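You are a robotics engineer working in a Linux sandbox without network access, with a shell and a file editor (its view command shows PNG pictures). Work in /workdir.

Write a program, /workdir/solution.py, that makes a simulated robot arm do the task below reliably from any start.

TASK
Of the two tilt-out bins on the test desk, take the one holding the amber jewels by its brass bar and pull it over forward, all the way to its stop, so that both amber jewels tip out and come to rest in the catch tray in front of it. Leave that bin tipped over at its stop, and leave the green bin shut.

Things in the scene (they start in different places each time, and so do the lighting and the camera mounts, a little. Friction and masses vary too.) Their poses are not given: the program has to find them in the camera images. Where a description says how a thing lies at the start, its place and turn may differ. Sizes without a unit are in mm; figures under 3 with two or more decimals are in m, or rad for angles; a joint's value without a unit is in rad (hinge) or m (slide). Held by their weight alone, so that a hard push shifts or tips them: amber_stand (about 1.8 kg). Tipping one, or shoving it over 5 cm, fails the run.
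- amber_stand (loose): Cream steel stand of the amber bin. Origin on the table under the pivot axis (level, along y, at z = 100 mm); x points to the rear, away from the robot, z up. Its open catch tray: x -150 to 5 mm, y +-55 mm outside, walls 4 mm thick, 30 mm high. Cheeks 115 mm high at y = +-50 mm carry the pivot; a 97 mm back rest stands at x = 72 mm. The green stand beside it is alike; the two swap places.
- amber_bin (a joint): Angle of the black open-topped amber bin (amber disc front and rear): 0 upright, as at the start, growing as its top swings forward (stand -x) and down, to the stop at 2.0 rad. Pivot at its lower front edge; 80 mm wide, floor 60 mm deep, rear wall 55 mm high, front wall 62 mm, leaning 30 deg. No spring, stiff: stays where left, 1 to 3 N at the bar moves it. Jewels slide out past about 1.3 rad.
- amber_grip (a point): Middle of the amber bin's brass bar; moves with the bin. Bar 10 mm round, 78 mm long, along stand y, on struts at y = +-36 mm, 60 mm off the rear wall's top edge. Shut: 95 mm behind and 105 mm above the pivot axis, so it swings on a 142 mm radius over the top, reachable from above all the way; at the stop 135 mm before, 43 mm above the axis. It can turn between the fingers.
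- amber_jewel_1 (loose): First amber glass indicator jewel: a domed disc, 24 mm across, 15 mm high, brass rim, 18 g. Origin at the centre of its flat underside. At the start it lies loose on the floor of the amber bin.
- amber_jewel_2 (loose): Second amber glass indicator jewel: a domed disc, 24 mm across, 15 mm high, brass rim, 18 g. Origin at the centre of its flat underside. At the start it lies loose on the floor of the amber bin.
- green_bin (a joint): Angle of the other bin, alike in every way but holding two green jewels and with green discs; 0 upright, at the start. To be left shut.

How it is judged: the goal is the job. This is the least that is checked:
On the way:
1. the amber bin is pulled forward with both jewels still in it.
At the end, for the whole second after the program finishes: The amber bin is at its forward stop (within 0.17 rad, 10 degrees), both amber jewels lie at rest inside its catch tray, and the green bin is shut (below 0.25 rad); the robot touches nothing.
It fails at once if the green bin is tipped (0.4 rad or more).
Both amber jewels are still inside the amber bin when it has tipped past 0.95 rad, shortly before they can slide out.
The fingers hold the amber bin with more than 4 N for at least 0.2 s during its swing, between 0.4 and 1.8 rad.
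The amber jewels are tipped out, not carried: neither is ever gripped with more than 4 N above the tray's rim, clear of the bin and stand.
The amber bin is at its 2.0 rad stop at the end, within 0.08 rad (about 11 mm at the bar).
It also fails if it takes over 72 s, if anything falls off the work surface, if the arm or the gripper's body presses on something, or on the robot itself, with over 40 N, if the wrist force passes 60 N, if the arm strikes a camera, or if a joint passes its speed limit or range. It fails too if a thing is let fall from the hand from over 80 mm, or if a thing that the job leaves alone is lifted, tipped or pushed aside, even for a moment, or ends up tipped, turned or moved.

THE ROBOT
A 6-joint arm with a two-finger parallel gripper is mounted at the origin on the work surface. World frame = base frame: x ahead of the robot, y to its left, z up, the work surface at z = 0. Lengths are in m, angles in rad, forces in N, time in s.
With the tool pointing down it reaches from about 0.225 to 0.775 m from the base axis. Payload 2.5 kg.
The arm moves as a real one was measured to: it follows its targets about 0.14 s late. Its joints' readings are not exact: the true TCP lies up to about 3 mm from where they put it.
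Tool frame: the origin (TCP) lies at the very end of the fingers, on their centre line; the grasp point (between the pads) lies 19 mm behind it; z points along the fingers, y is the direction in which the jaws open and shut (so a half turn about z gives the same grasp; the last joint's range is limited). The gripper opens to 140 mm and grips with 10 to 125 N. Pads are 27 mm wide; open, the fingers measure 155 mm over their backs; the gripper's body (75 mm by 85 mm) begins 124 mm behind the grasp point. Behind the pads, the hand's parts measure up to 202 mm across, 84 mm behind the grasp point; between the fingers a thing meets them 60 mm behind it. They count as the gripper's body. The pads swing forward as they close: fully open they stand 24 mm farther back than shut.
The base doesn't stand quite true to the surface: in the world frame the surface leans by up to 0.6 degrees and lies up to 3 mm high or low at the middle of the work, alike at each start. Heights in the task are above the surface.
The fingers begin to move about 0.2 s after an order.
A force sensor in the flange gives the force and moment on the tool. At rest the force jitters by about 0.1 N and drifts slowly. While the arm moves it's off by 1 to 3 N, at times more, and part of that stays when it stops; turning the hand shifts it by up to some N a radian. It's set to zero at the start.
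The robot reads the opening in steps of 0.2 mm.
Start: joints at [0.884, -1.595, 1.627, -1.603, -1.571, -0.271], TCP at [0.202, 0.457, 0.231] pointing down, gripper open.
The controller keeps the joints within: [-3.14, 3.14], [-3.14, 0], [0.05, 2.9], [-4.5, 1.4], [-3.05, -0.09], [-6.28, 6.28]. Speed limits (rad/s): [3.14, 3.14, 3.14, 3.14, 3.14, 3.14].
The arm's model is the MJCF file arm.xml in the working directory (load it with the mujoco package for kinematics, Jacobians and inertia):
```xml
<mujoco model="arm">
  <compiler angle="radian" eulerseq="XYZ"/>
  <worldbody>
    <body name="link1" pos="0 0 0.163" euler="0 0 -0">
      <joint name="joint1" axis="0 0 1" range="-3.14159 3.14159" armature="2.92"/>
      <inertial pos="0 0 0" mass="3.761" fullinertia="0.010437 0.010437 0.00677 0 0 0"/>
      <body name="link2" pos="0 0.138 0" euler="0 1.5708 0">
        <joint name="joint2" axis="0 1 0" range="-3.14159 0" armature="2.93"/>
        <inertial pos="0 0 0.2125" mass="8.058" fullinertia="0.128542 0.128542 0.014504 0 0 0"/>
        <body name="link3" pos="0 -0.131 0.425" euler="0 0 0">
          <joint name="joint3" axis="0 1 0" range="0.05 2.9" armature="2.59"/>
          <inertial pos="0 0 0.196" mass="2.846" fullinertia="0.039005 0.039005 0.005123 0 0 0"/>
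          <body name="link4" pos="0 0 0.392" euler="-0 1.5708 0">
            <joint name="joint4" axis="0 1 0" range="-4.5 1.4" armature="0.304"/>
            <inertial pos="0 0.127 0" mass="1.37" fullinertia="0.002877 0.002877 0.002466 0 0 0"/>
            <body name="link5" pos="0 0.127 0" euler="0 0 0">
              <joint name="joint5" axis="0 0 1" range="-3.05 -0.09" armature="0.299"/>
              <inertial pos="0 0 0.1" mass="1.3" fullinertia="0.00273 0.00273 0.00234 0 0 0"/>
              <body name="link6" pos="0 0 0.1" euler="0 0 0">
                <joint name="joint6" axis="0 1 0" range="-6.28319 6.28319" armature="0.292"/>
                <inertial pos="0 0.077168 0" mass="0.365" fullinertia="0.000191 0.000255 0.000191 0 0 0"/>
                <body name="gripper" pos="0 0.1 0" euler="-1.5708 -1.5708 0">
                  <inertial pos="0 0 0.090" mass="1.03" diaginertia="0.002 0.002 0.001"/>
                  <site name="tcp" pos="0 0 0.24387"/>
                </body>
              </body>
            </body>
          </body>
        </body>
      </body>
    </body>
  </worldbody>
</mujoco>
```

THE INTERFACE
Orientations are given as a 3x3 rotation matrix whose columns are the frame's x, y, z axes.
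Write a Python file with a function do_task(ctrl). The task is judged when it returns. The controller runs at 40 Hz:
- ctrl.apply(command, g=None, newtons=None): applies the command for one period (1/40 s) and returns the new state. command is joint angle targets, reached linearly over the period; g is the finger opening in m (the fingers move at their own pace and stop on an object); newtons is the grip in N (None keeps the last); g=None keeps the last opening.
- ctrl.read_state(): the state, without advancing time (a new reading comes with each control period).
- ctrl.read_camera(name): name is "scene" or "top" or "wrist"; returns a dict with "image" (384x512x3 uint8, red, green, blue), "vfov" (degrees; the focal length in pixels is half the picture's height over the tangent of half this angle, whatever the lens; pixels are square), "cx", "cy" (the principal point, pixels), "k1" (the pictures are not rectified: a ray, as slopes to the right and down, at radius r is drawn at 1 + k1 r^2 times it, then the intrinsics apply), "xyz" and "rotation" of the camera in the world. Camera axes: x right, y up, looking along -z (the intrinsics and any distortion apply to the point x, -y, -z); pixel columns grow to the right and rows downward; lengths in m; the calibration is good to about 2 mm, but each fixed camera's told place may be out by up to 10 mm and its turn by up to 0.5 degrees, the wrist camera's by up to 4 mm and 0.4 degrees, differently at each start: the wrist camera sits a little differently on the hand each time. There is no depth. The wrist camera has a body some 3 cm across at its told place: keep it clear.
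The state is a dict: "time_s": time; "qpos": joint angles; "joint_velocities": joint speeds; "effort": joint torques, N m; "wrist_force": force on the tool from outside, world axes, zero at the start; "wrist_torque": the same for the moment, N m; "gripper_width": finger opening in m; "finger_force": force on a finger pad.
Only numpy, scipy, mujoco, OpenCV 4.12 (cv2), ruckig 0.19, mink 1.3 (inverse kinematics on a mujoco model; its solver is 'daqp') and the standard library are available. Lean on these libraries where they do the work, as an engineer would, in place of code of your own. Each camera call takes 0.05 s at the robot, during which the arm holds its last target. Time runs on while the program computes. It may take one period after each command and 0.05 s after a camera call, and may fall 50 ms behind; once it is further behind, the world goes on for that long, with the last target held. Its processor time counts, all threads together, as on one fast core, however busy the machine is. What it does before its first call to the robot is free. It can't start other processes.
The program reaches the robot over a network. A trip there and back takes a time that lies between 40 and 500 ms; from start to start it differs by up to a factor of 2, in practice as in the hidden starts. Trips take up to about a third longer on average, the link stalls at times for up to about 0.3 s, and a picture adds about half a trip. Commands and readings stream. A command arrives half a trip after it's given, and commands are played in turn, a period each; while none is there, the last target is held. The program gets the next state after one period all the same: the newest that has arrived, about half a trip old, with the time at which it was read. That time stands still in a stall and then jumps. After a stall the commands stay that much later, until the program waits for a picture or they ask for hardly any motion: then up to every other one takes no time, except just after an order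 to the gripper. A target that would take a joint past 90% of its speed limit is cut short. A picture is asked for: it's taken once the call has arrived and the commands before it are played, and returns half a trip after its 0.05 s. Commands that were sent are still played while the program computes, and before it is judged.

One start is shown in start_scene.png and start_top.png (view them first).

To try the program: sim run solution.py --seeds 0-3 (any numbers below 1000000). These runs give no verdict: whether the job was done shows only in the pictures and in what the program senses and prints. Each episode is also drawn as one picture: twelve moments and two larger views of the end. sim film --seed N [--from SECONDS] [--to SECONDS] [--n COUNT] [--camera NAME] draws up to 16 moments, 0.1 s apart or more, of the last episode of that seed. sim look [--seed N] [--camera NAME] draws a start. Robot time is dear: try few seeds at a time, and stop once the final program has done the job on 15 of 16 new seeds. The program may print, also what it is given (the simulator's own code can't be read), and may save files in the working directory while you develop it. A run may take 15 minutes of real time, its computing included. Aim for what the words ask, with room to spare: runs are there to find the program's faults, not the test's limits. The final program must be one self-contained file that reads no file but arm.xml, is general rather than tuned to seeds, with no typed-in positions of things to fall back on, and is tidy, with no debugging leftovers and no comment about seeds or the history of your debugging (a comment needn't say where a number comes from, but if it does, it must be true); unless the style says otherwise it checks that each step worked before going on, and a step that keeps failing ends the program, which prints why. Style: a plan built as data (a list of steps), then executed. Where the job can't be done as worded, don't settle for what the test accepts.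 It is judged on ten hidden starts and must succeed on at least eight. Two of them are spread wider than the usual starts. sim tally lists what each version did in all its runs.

View /workdir/start_scene.png

View /workdir/start_top.png

```bash
cd /workdir; ls -la; cat arm.xml | head -50; sim --help; sim run --help; sim look --help; sim film --help; nproc
```

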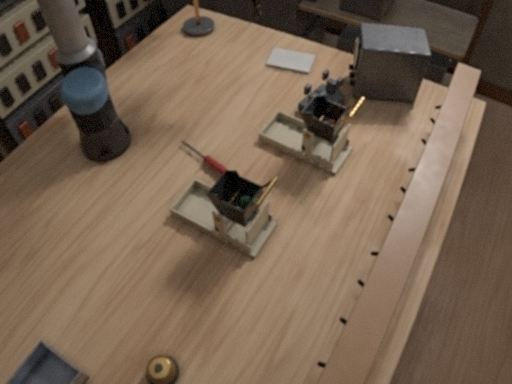

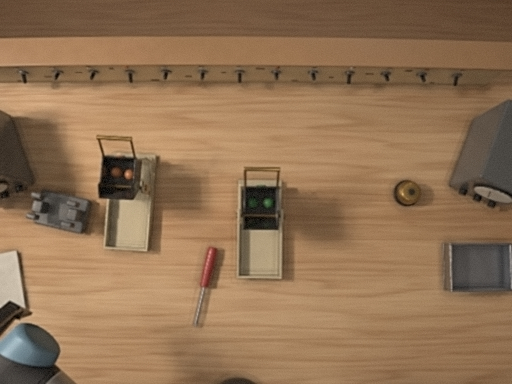

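```text
total 540
drwxr-xr-x  3 agent agent   4096 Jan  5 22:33 .
drwxr-xr-x 23 root  root    4096 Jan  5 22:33 ..
-rw-r--r--  1 agent agent   1910 Jan  1  1970 arm.xml
drwxr-xr-x  2 agent agent   4096 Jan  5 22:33 pics
-rw-r--r--  1 agent agent 270570 Jan  1  1970 start_scene.png
-rw-r--r--  1 agent agent 258108 Jan  1  1970 start_top.png
<mujoco model="arm">
  <compiler angle="radian" eulerseq="XYZ"/>
  <worldbody>
    <body name="link1" pos="0 0 0.163" euler="0 0 -0">
      <joint name="joint1" axis="0 0 1" range="-3.14159 3.14159" armature="2.92"/>
      <inertial pos="0 0 0" mass="3.761" fullinertia="0.010437 0.010437 0.00677 0 0 0"/>
      <body name="link2" pos="0 0.138 0" euler="0 1.5708 0">
        <joint name="joint2" axis="0 1 0" range="-3.14159 0" armature="2.93"/>
        <inertial pos="0 0 0.2125" mass="8.058" fullinertia="0.128542 0.128542 0.014504 0 0 0"/>
        <body name="link3" pos="0 -0.131 0.425" euler="0 0 0">
          <joint name="joint3" axis="0 1 0" range="0.05 2.9" armature="2.59"/>
          <inertial pos="0 0 0.196" mass="2.846" fullinertia="0.039005 0.039005 0.005123 0 0 0"/>
          <body name="link4" pos="0 0 0.392" euler="-0 1.5708 0">
            <joint name="joint4" axis="0 1 0" range="-4.5 1.4" armature="0.304"/>
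            <inertial pos="0 0.127 0" mass="1.37" fullinertia="0.002877 0.002877 0.002466 0 0 0"/>
            <body name="link5" pos="0 0.127 0" euler="0 0 0">
              <joint name="joint5" axis="0 0 1" range="-3.05 -0.09" armature="0.299"/>
              <inertial pos="0 0 0.1" mass="1.3" fullinertia="0.00273 0.00273 0.00234 0 0 0"/>
              <body name="link6" pos="0 0 0.1" euler="0 0 0">
                <joint name="joint6" axis="0 1 0" range="-6.28319 6.28319" armature="0.292"/>
                <inertial pos="0 0.077168 0" mass="0.365" fullinertia="0.000191 0.000255 0.000191 0 0 0"/>
                <body name="gripper" pos="0 0.1 0" euler="-1.5708 -1.5708 0">
                  <inertial pos="0 0 0.090" mass="1.03" diaginertia="0.002 0.002 0.001"/>
                  <site name="tcp" pos="0 0 0.24387"/>
                </body>
              </body>
            </body>
          </body>
        </body>
      </body>
    </body>
  </worldbody>
</mujoco>usage: sim [-h] {run,look,film,tally} ...

positional arguments:
  {run,look,film,tally}

options:
  -h, --help            show this help message and exit
usage: sim run [-h] [--seeds SEEDS] [--film] program

positional arguments:
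  program

options:
  -h, --help     show this help message and exit
  --seeds SEEDS
  --film
usage: sim look [-h] [--seed SEED] [--camera CAMERA]

options:
  -h, --help       show this help message and exit
  --seed SEED
  --camera CAMERA
usage: sim film [-h] [--seed SEED] [--from START] [--to STOP] [--n N]
                [--camera CAMERA]

options:
  -h, --help       show this help message and exit
  --seed SEED
  --from START
  --to STOP
  --n N
  --camera CAMERA
4
```

```bash
cd /workdir; for s in 1 2 3 4 5 6; do sim look --seed $s --camera top; done; sim look --seed 1 --camera wrist; sim look --seed 1; ls pics; python -c "import PIL, matplotlib"
```

```text
picture: /workdir/pics/look_1.png
picture: /workdir/pics/look_2.png
picture: /workdir/pics/look_3.png
picture: /workdir/pics/look_4.png
picture: /workdir/pics/look_5.png
picture: /workdir/pics/look_6.png
picture: /workdir/pics/look_7.png
picture: /workdir/pics/look_8.png
look_1.png
look_2.png
look_3.png
look_4.png
look_5.png
look_6.png
look_7.png
look_8.png
Traceback (most recent call last):
  File "<string>", line 1, in <module>
    import PIL, matplotlib
ModuleNotFoundError: No module named 'matplotlib'
```

```bash
cd /workdir; python -c "
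import cv2,numpy as np
I=[cv2.imread(f'pics/look_{i}.png') for i in range(1,9)]
print([i.shape for i in I])
I=[cv2.resize(i,(512,384)) for i in I]+[np.zeros((384,512,3),np.uint8)]
cv2.imwrite('m.png',np.vstack([np.hstack(I[k:k+3]) for k in (0,3,6)]))"
```

View /workdir/m.png

```text
[(384, 512, 3), (384, 512, 3), (384, 512, 3), (384, 512, 3), (384, 512, 3), (384, 512, 3), (384, 512, 3), (384, 512, 3)]
```

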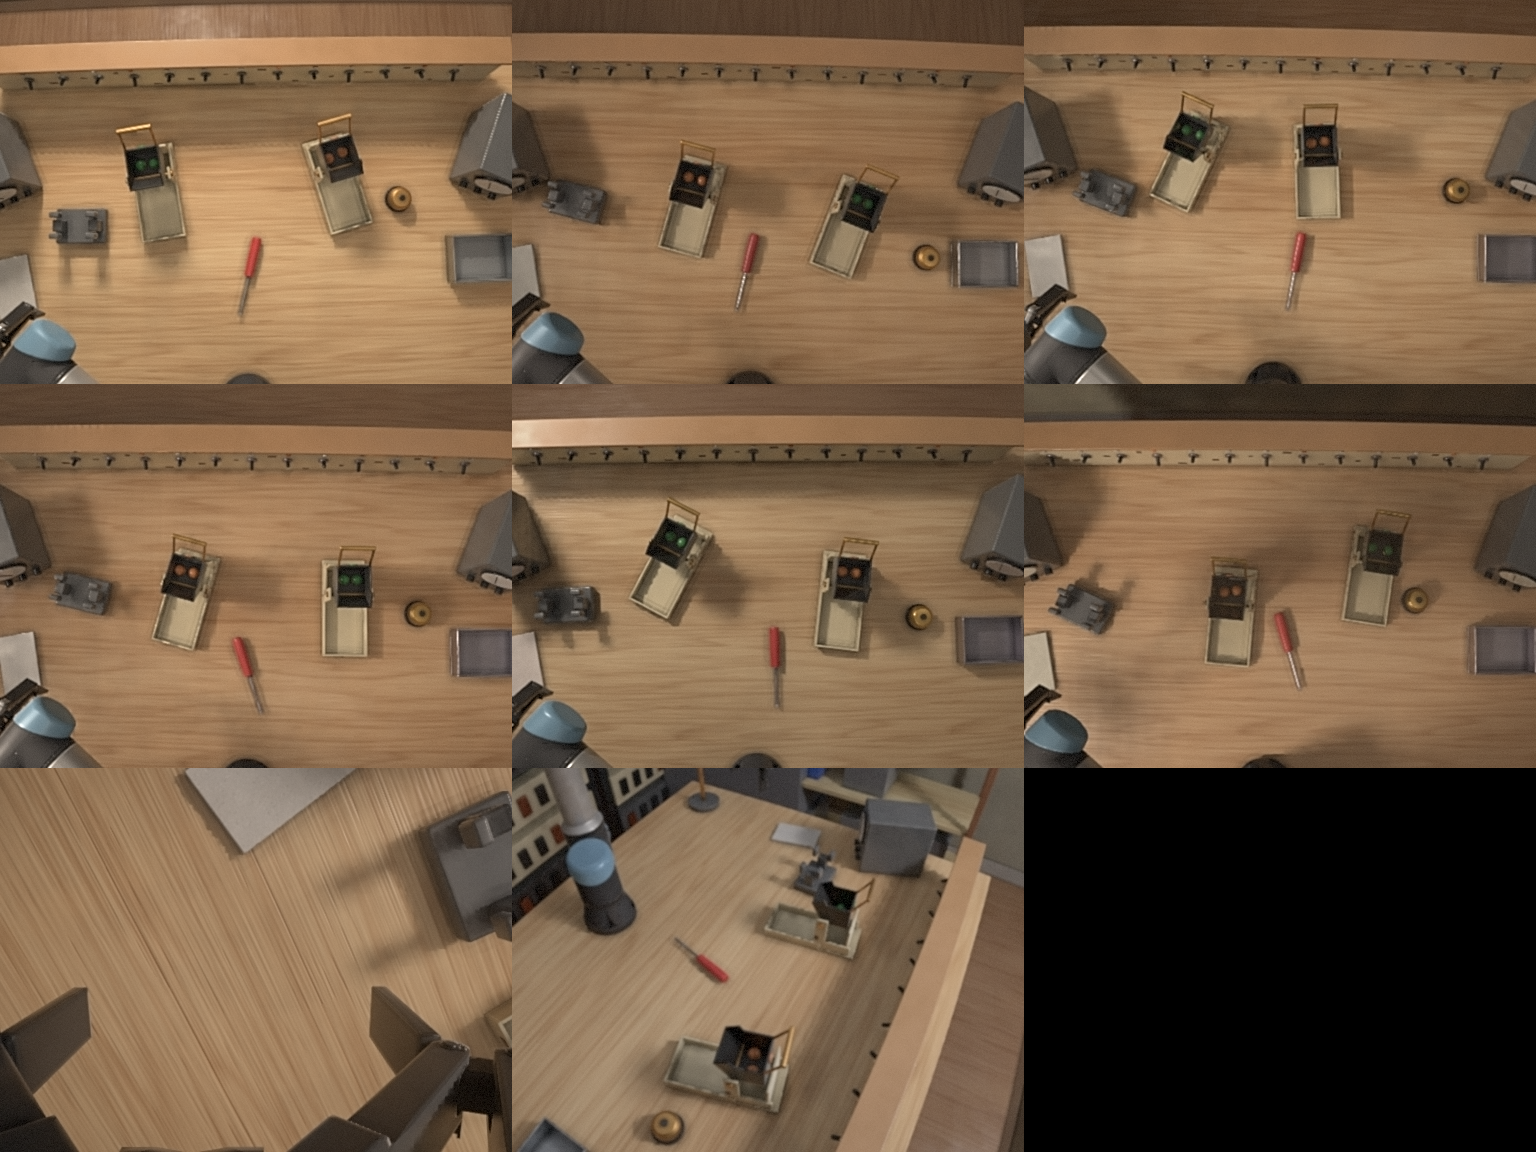

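```bash
cd /workdir; mkdir -p dev; cat > dev/probe.py <<'E'
import numpy as np, mujoco, mink, pickle, cv2
from scipy.spatial.transform import Rotation as Rot
m=mujoco.MjModel.from_xml_path('arm.xml'); cfg=mink.Configuration(m)
task=mink.FrameTask('tcp','site',1.,1.)
def fk(q):
    cfg.update(np.array(q)); T=cfg.get_transform_frame_to_world('tcp','site'); return T.translation().copy(),T.rotation().as_matrix()
def ik(p,R,q):
    cfg.update(np.array(q)); task.set_target(mink.SE3.from_rotation_and_translation(mink.SO3.from_matrix(R),p))
    for i in range(60): cfg.integrate_inplace(mink.solve_ik(cfg,[task],1.,'daqp',1e-4),.3)
    return cfg.q.copy()
def down(a):
    x=np.array([np.cos(a),np.sin(a),0]); z=np.array([0,0,-1.]); return np.c_[x,np.cross(z,x),z]
def do_task(c):
    s=c.read_state(); print(s); q=np.array(s['qpos']); D={}
    for n in ('top','scene','wrist'):
        D[n]=c.read_camera(n); print(n,{k:v for k,v in D[n].items() if k!='image'},c.read_state()['time_s'])
    p,R=fk(q); print(p,R); w=D['wrist']; print(R.T@(w['xyz']-p),R.T@w['rotation'])
    t=D['top']; f=192/np.tan(np.radians(t['vfov']/2)); r=np.array(t['rotation'])@[(336-t['cx'])/f,-(155-t['cy'])/f,-1]
    P=t['xyz']+r*(0.11-t['xyz'][2])/r[2]; print(P)
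    a0=np.arctan2(R[1,0],R[0,0]); print('a0',a0)
    for k,(a,z) in enumerate([(np.pi/2,.30),(0,.30),(-np.pi/2,.30),(-np.pi/2,.24)]):
        q1=ik(np.array([P[0]-(0.04 if k<3 else -0.05),P[1],z]),down(a+.3),q); n=int(40*max(1.2,np.abs(q1-q).max()*1.4))
        for i in range(n):
            u=(i+1)/n; s=c.apply(q+(q1-q)*u*u*(3-2*u))
        q=q1
        for i in range(20): s=c.apply(q)
        D[k]=c.read_camera('wrist'); D[k]['q']=q; print(q,s['qpos']-q,s['time_s'],s['wrist_force'])
    pickle.dump(D,open('dev/d1.pkl','wb'))
E
sim run dev/probe.py --seeds 1; python -c "
import pickle,cv2,numpy as np
D=pickle.load(open('dev/d1.pkl','rb'))
I=[cv2.resize(D[k]['image'][...,::-1],None,fx=2,fy=2,interpolation=cv2.INTER_CUBIC) for k in range(4)]
cv2.imwrite('m.png',np.vstack([np.hstack(I[:2]),np.hstack(I[2:])]))"
```

View /workdir/m.png

```text
seed 1: ran (15.27 s)
  peaks (forces smoothed over 0.04 s; joint_speed as a share of its limit): {'wrist_N': 1.11, 'joint_speed': 0.34}
  printed:
    {'time_s': 0.0, 'qpos': array([ 0.883704, -1.594488,  1.6272  , -1.603512, -1.570788, -0.271284]), 'joint_velocities': array([-0.00051924,  0.0002877 , -0.00106849, -0.00011596,  0.00111958,
            0.00088167]), 'effort': array([ 5.79840609e-02, -2.26125477e+01, -2.36936554e+01, -2.63865300e+00,
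            1.10009724e-02,  9.18383256e-03]), 'wrist_force': array([0., 0., 0.]), 'wrist_torque': array([0.01298678, 0.00865736, 0.00489356]), 'finger_force': 0.0, 'gripper_width': 0.14012}
    top {'vfov': 41.807050163603584, 'cx': 251.98931694372976, 'cy': 187.7056496331437, 'k1': -0.08717442821284319, 'xyz': array([ 0.39420227, -0.01473116,  1.29125236]), 'rotation': array([[-0.01993231,  0.9937569 , -0.10977214],
           [-0.99976599, -0.0207343 , -0.00616925],
           [-0.00840678,  0.10962348,  0.99393763]])} 0.325
    scene {'vfov': 49.28502942795907, 'cx': 253.97618662769764, 'cy': 189.56714861377654, 'k1': -0.14813884388553228, 'xyz': array([ 0.79119421, -0.5115561 ,  0.85636348]), 'rotation': array([[ 0.87416655, -0.38682733,  0.29359404],
           [ 0.4855083 ,  0.68282868, -0.5459182 ],
           [ 0.01070165,  0.61976577,  0.78471387]])} 0.725
    wrist {'vfov': 49.35300872484779, 'cx': 258.73767102031434, 'cy': 189.64879157933808, 'k1': -0.021293453667307644, 'xyz': array([0.23872111, 0.5124454 , 0.45573093]), 'rotation': array([[ 0.91467042,  0.39621152,  0.07996527],
           [-0.40419924,  0.89610276,  0.18336526],
           [ 0.00099433, -0.20004068,  0.97978709]])} 1.2917
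    [0.20195678 0.45741317 0.23118814] [[ 4.03926151e-01  9.14791596e-01 -5.40705911e-06]
     [ 9.14791596e-01 -4.03926151e-01  9.58184146e-07]
     [-1.30751377e-06 -5.33336787e-06 -1.00000000e+00]]
    [ 0.0651928   0.01140154 -0.22454293] [[-2.98767009e-04  9.79787731e-01  2.00039777e-01]
     [ 9.99999456e-01  4.92700441e-04 -9.19692090e-04]
     [-9.99662712e-04  2.00039393e-01 -9.79787345e-01]]
    [ 0.59871885 -0.20868507  0.11      ]
    a0 1.1549916731956982
    [-0.58406864 -1.34568049  1.17496604 -1.40008689 -1.57079917 -2.45486129] [ 1.27663977e-03 -2.03507763e-04  4.57957143e-04 -3.37105010e-04
     -4.88326207e-05  2.37329299e-03] 4.825 [1.94917723 3.03465903 0.26171535]
    [-0.58406953 -1.34568064  1.17496609 -1.40008629 -1.570794   -0.88406586] [ 5.52907968e-06  2.46394808e-05 -2.20932659e-05 -1.71359258e-06
      4.19979474e-05 -6.43014332e-03] 7.925 [-2.61014597 -0.44144061  0.01456356]
    [-0.58406962 -1.34568219  1.17496937 -1.40009318 -1.57079349  0.68673038] [ 5.61713231e-06 -9.80781066e-06 -1.36547682e-06 -6.82466129e-06
     -1.85137893e-05 -2.95838207e-03] 11.1833 [-4.858025    4.20617172 -0.17704312]
    [-0.50916065 -1.13942363  1.0505184  -1.48190098 -1.57079367  0.76163935] [-2.75349007e-04 -6.96371416e-04  5.73595025e-04  4.04984631e-04
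      5.66841994e-06 -3.23348991e-04] 13.3833 [-4.97738076  4.00833954  0.38386367]
seed 1 drawn, picture: /workdir/pics/film_1_1.png
1 run
```

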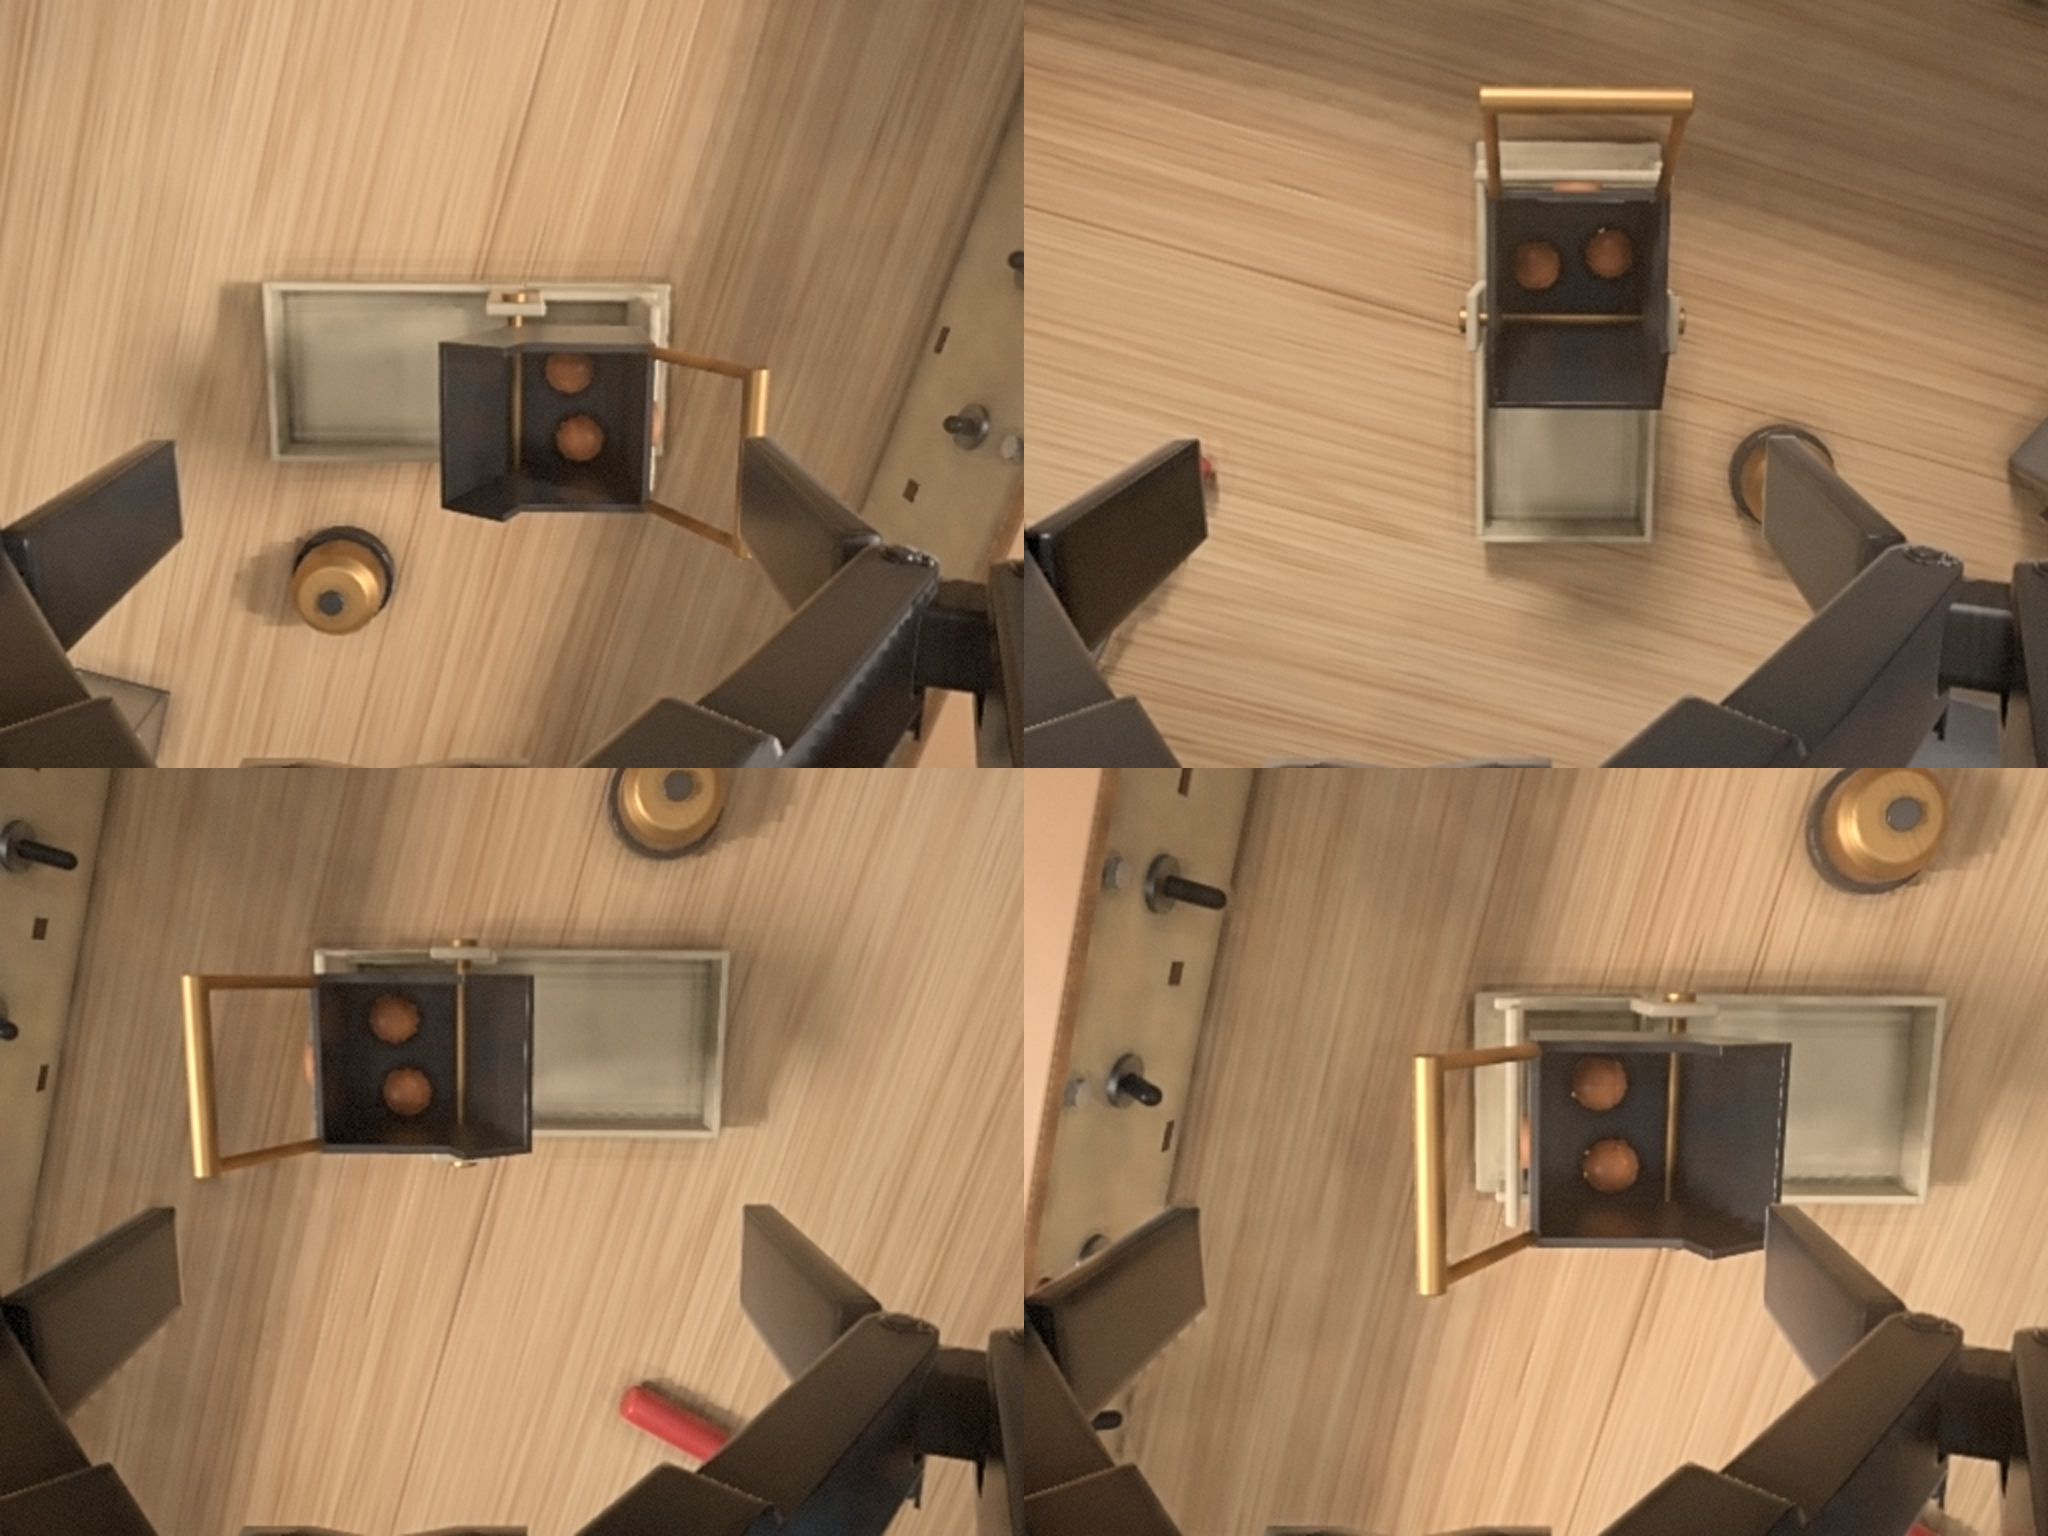

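```bash
cd /workdir; cat > dev/tri.py <<'E'
import pickle,cv2,numpy as np
from scipy.optimize import least_squares
from scipy.spatial.transform import Rotation as Rot
D=pickle.load(open('dev/d1.pkl','rb'))
def proj(c,P,v):
    P=np.array(P,float)/1000@Rot.from_rotvec([0,0,v[3]]).as_matrix().T+v[:3]
    Q=((P-c['xyz'])@c['rotation']-v[4:7])@Rot.from_rotvec(v[7:10]).as_matrix()
    s=np.stack([Q[...,0],-Q[...,1]],-1)/-Q[...,2:]; f=192/np.tan(np.radians(c['vfov']/2))
    return s*(1+c['k1']*(s**2).sum(-1,keepdims=True))*f+[c['cx'],c['cy']]
obs=[(0,(-150,55,30),(263,283)),(0,(-150,-55,30),(270,461)),(0,(95,39,205),(758,370)),
(1,(95,39,205),(456,100)),(1,(95,-39,205),(669,101)),(1,(-150,55,30),(454,543)),(1,(-150,-55,30),(628,542)),
(2,(95,-39,205),(195,208)),(2,(95,39,205),(206,409)),(2,(-150,-55,30),(730,183)),(2,(-150,55,30),(720,369)),
(3,(95,-39,205),(403,287)),(3,(95,39,205),(409,527)),(3,(-150,-55,30),(922,229)),(3,(-150,55,30),(902,435))]
r=least_squares(lambda v:np.r_[np.concatenate([proj(D[k],P,v)-(np.array(u)/2-.25) for k,P,u in obs]),v[4:7]/.004,v[7:]/.007,v[2]/.004],[.55,-.2,0,.3,0,0,0,0,0,0]);v=r.x;print(v.round(4),r.fun.round(1))
L=[[(-150,-55,30),(-150,55,30),(5,55,30),(5,-55,30),(-150,-55,30)],[(0,40,155),(60,40,155),(60,-40,155),(0,-40,155)],[(-31,40,153.7),(-31,-40,153.7)],[(0,-60,100),(0,60,100)],[(90,39,205),(100,39,205),(100,-39,205),(90,-39,205),(90,39,205)],[(60,36,155),(95,36,205)],[(60,-36,155),(95,-36,205)]]
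O=[]
for k in range(4):
    I=cv2.resize(D[k]['image'][...,::-1],None,fx=4,fy=4,interpolation=cv2.INTER_CUBIC)
    I=(255*(I/255.)**.7).astype(np.uint8)
    for l in L: cv2.polylines(I,[np.round((proj(D[k],l,v)+.5)*4-.5).astype(np.int32)],False,(255,255,0))
    c=(proj(D[k],(-10,0,110),v)*4); J=cv2.getRectSubPix(I,(1200,700) if k!=1 else (700,1200),tuple(c)); O.append(J if k!=1 else np.rot90(J))
cv2.imwrite('m.png',np.vstack([np.hstack(O[:2]),np.hstack(O[2:])]))
E
python dev/tri.py
```

View /workdir/m.png

```text
[ 5.798e-01 -2.341e-01 -3.000e-04  2.831e-01  2.800e-03  3.200e-03
  1.000e-03  1.000e-04  0.000e+00 -9.700e-03] [-0.7  0.4  0.7  0.6 -0.1 -1.   0.5 -0.1  0.2  0.3 -0.2 -0.5 -0.   0.5
 -0.7 -0.9  0.6 -0.5 -0.1 -0.4 -0.2 -0.1  0.2  1.2 -0.4 -0.4  0.4  0.6
 -0.   0.6  0.7  0.8  0.2  0.   0.  -1.4 -0.1]
```

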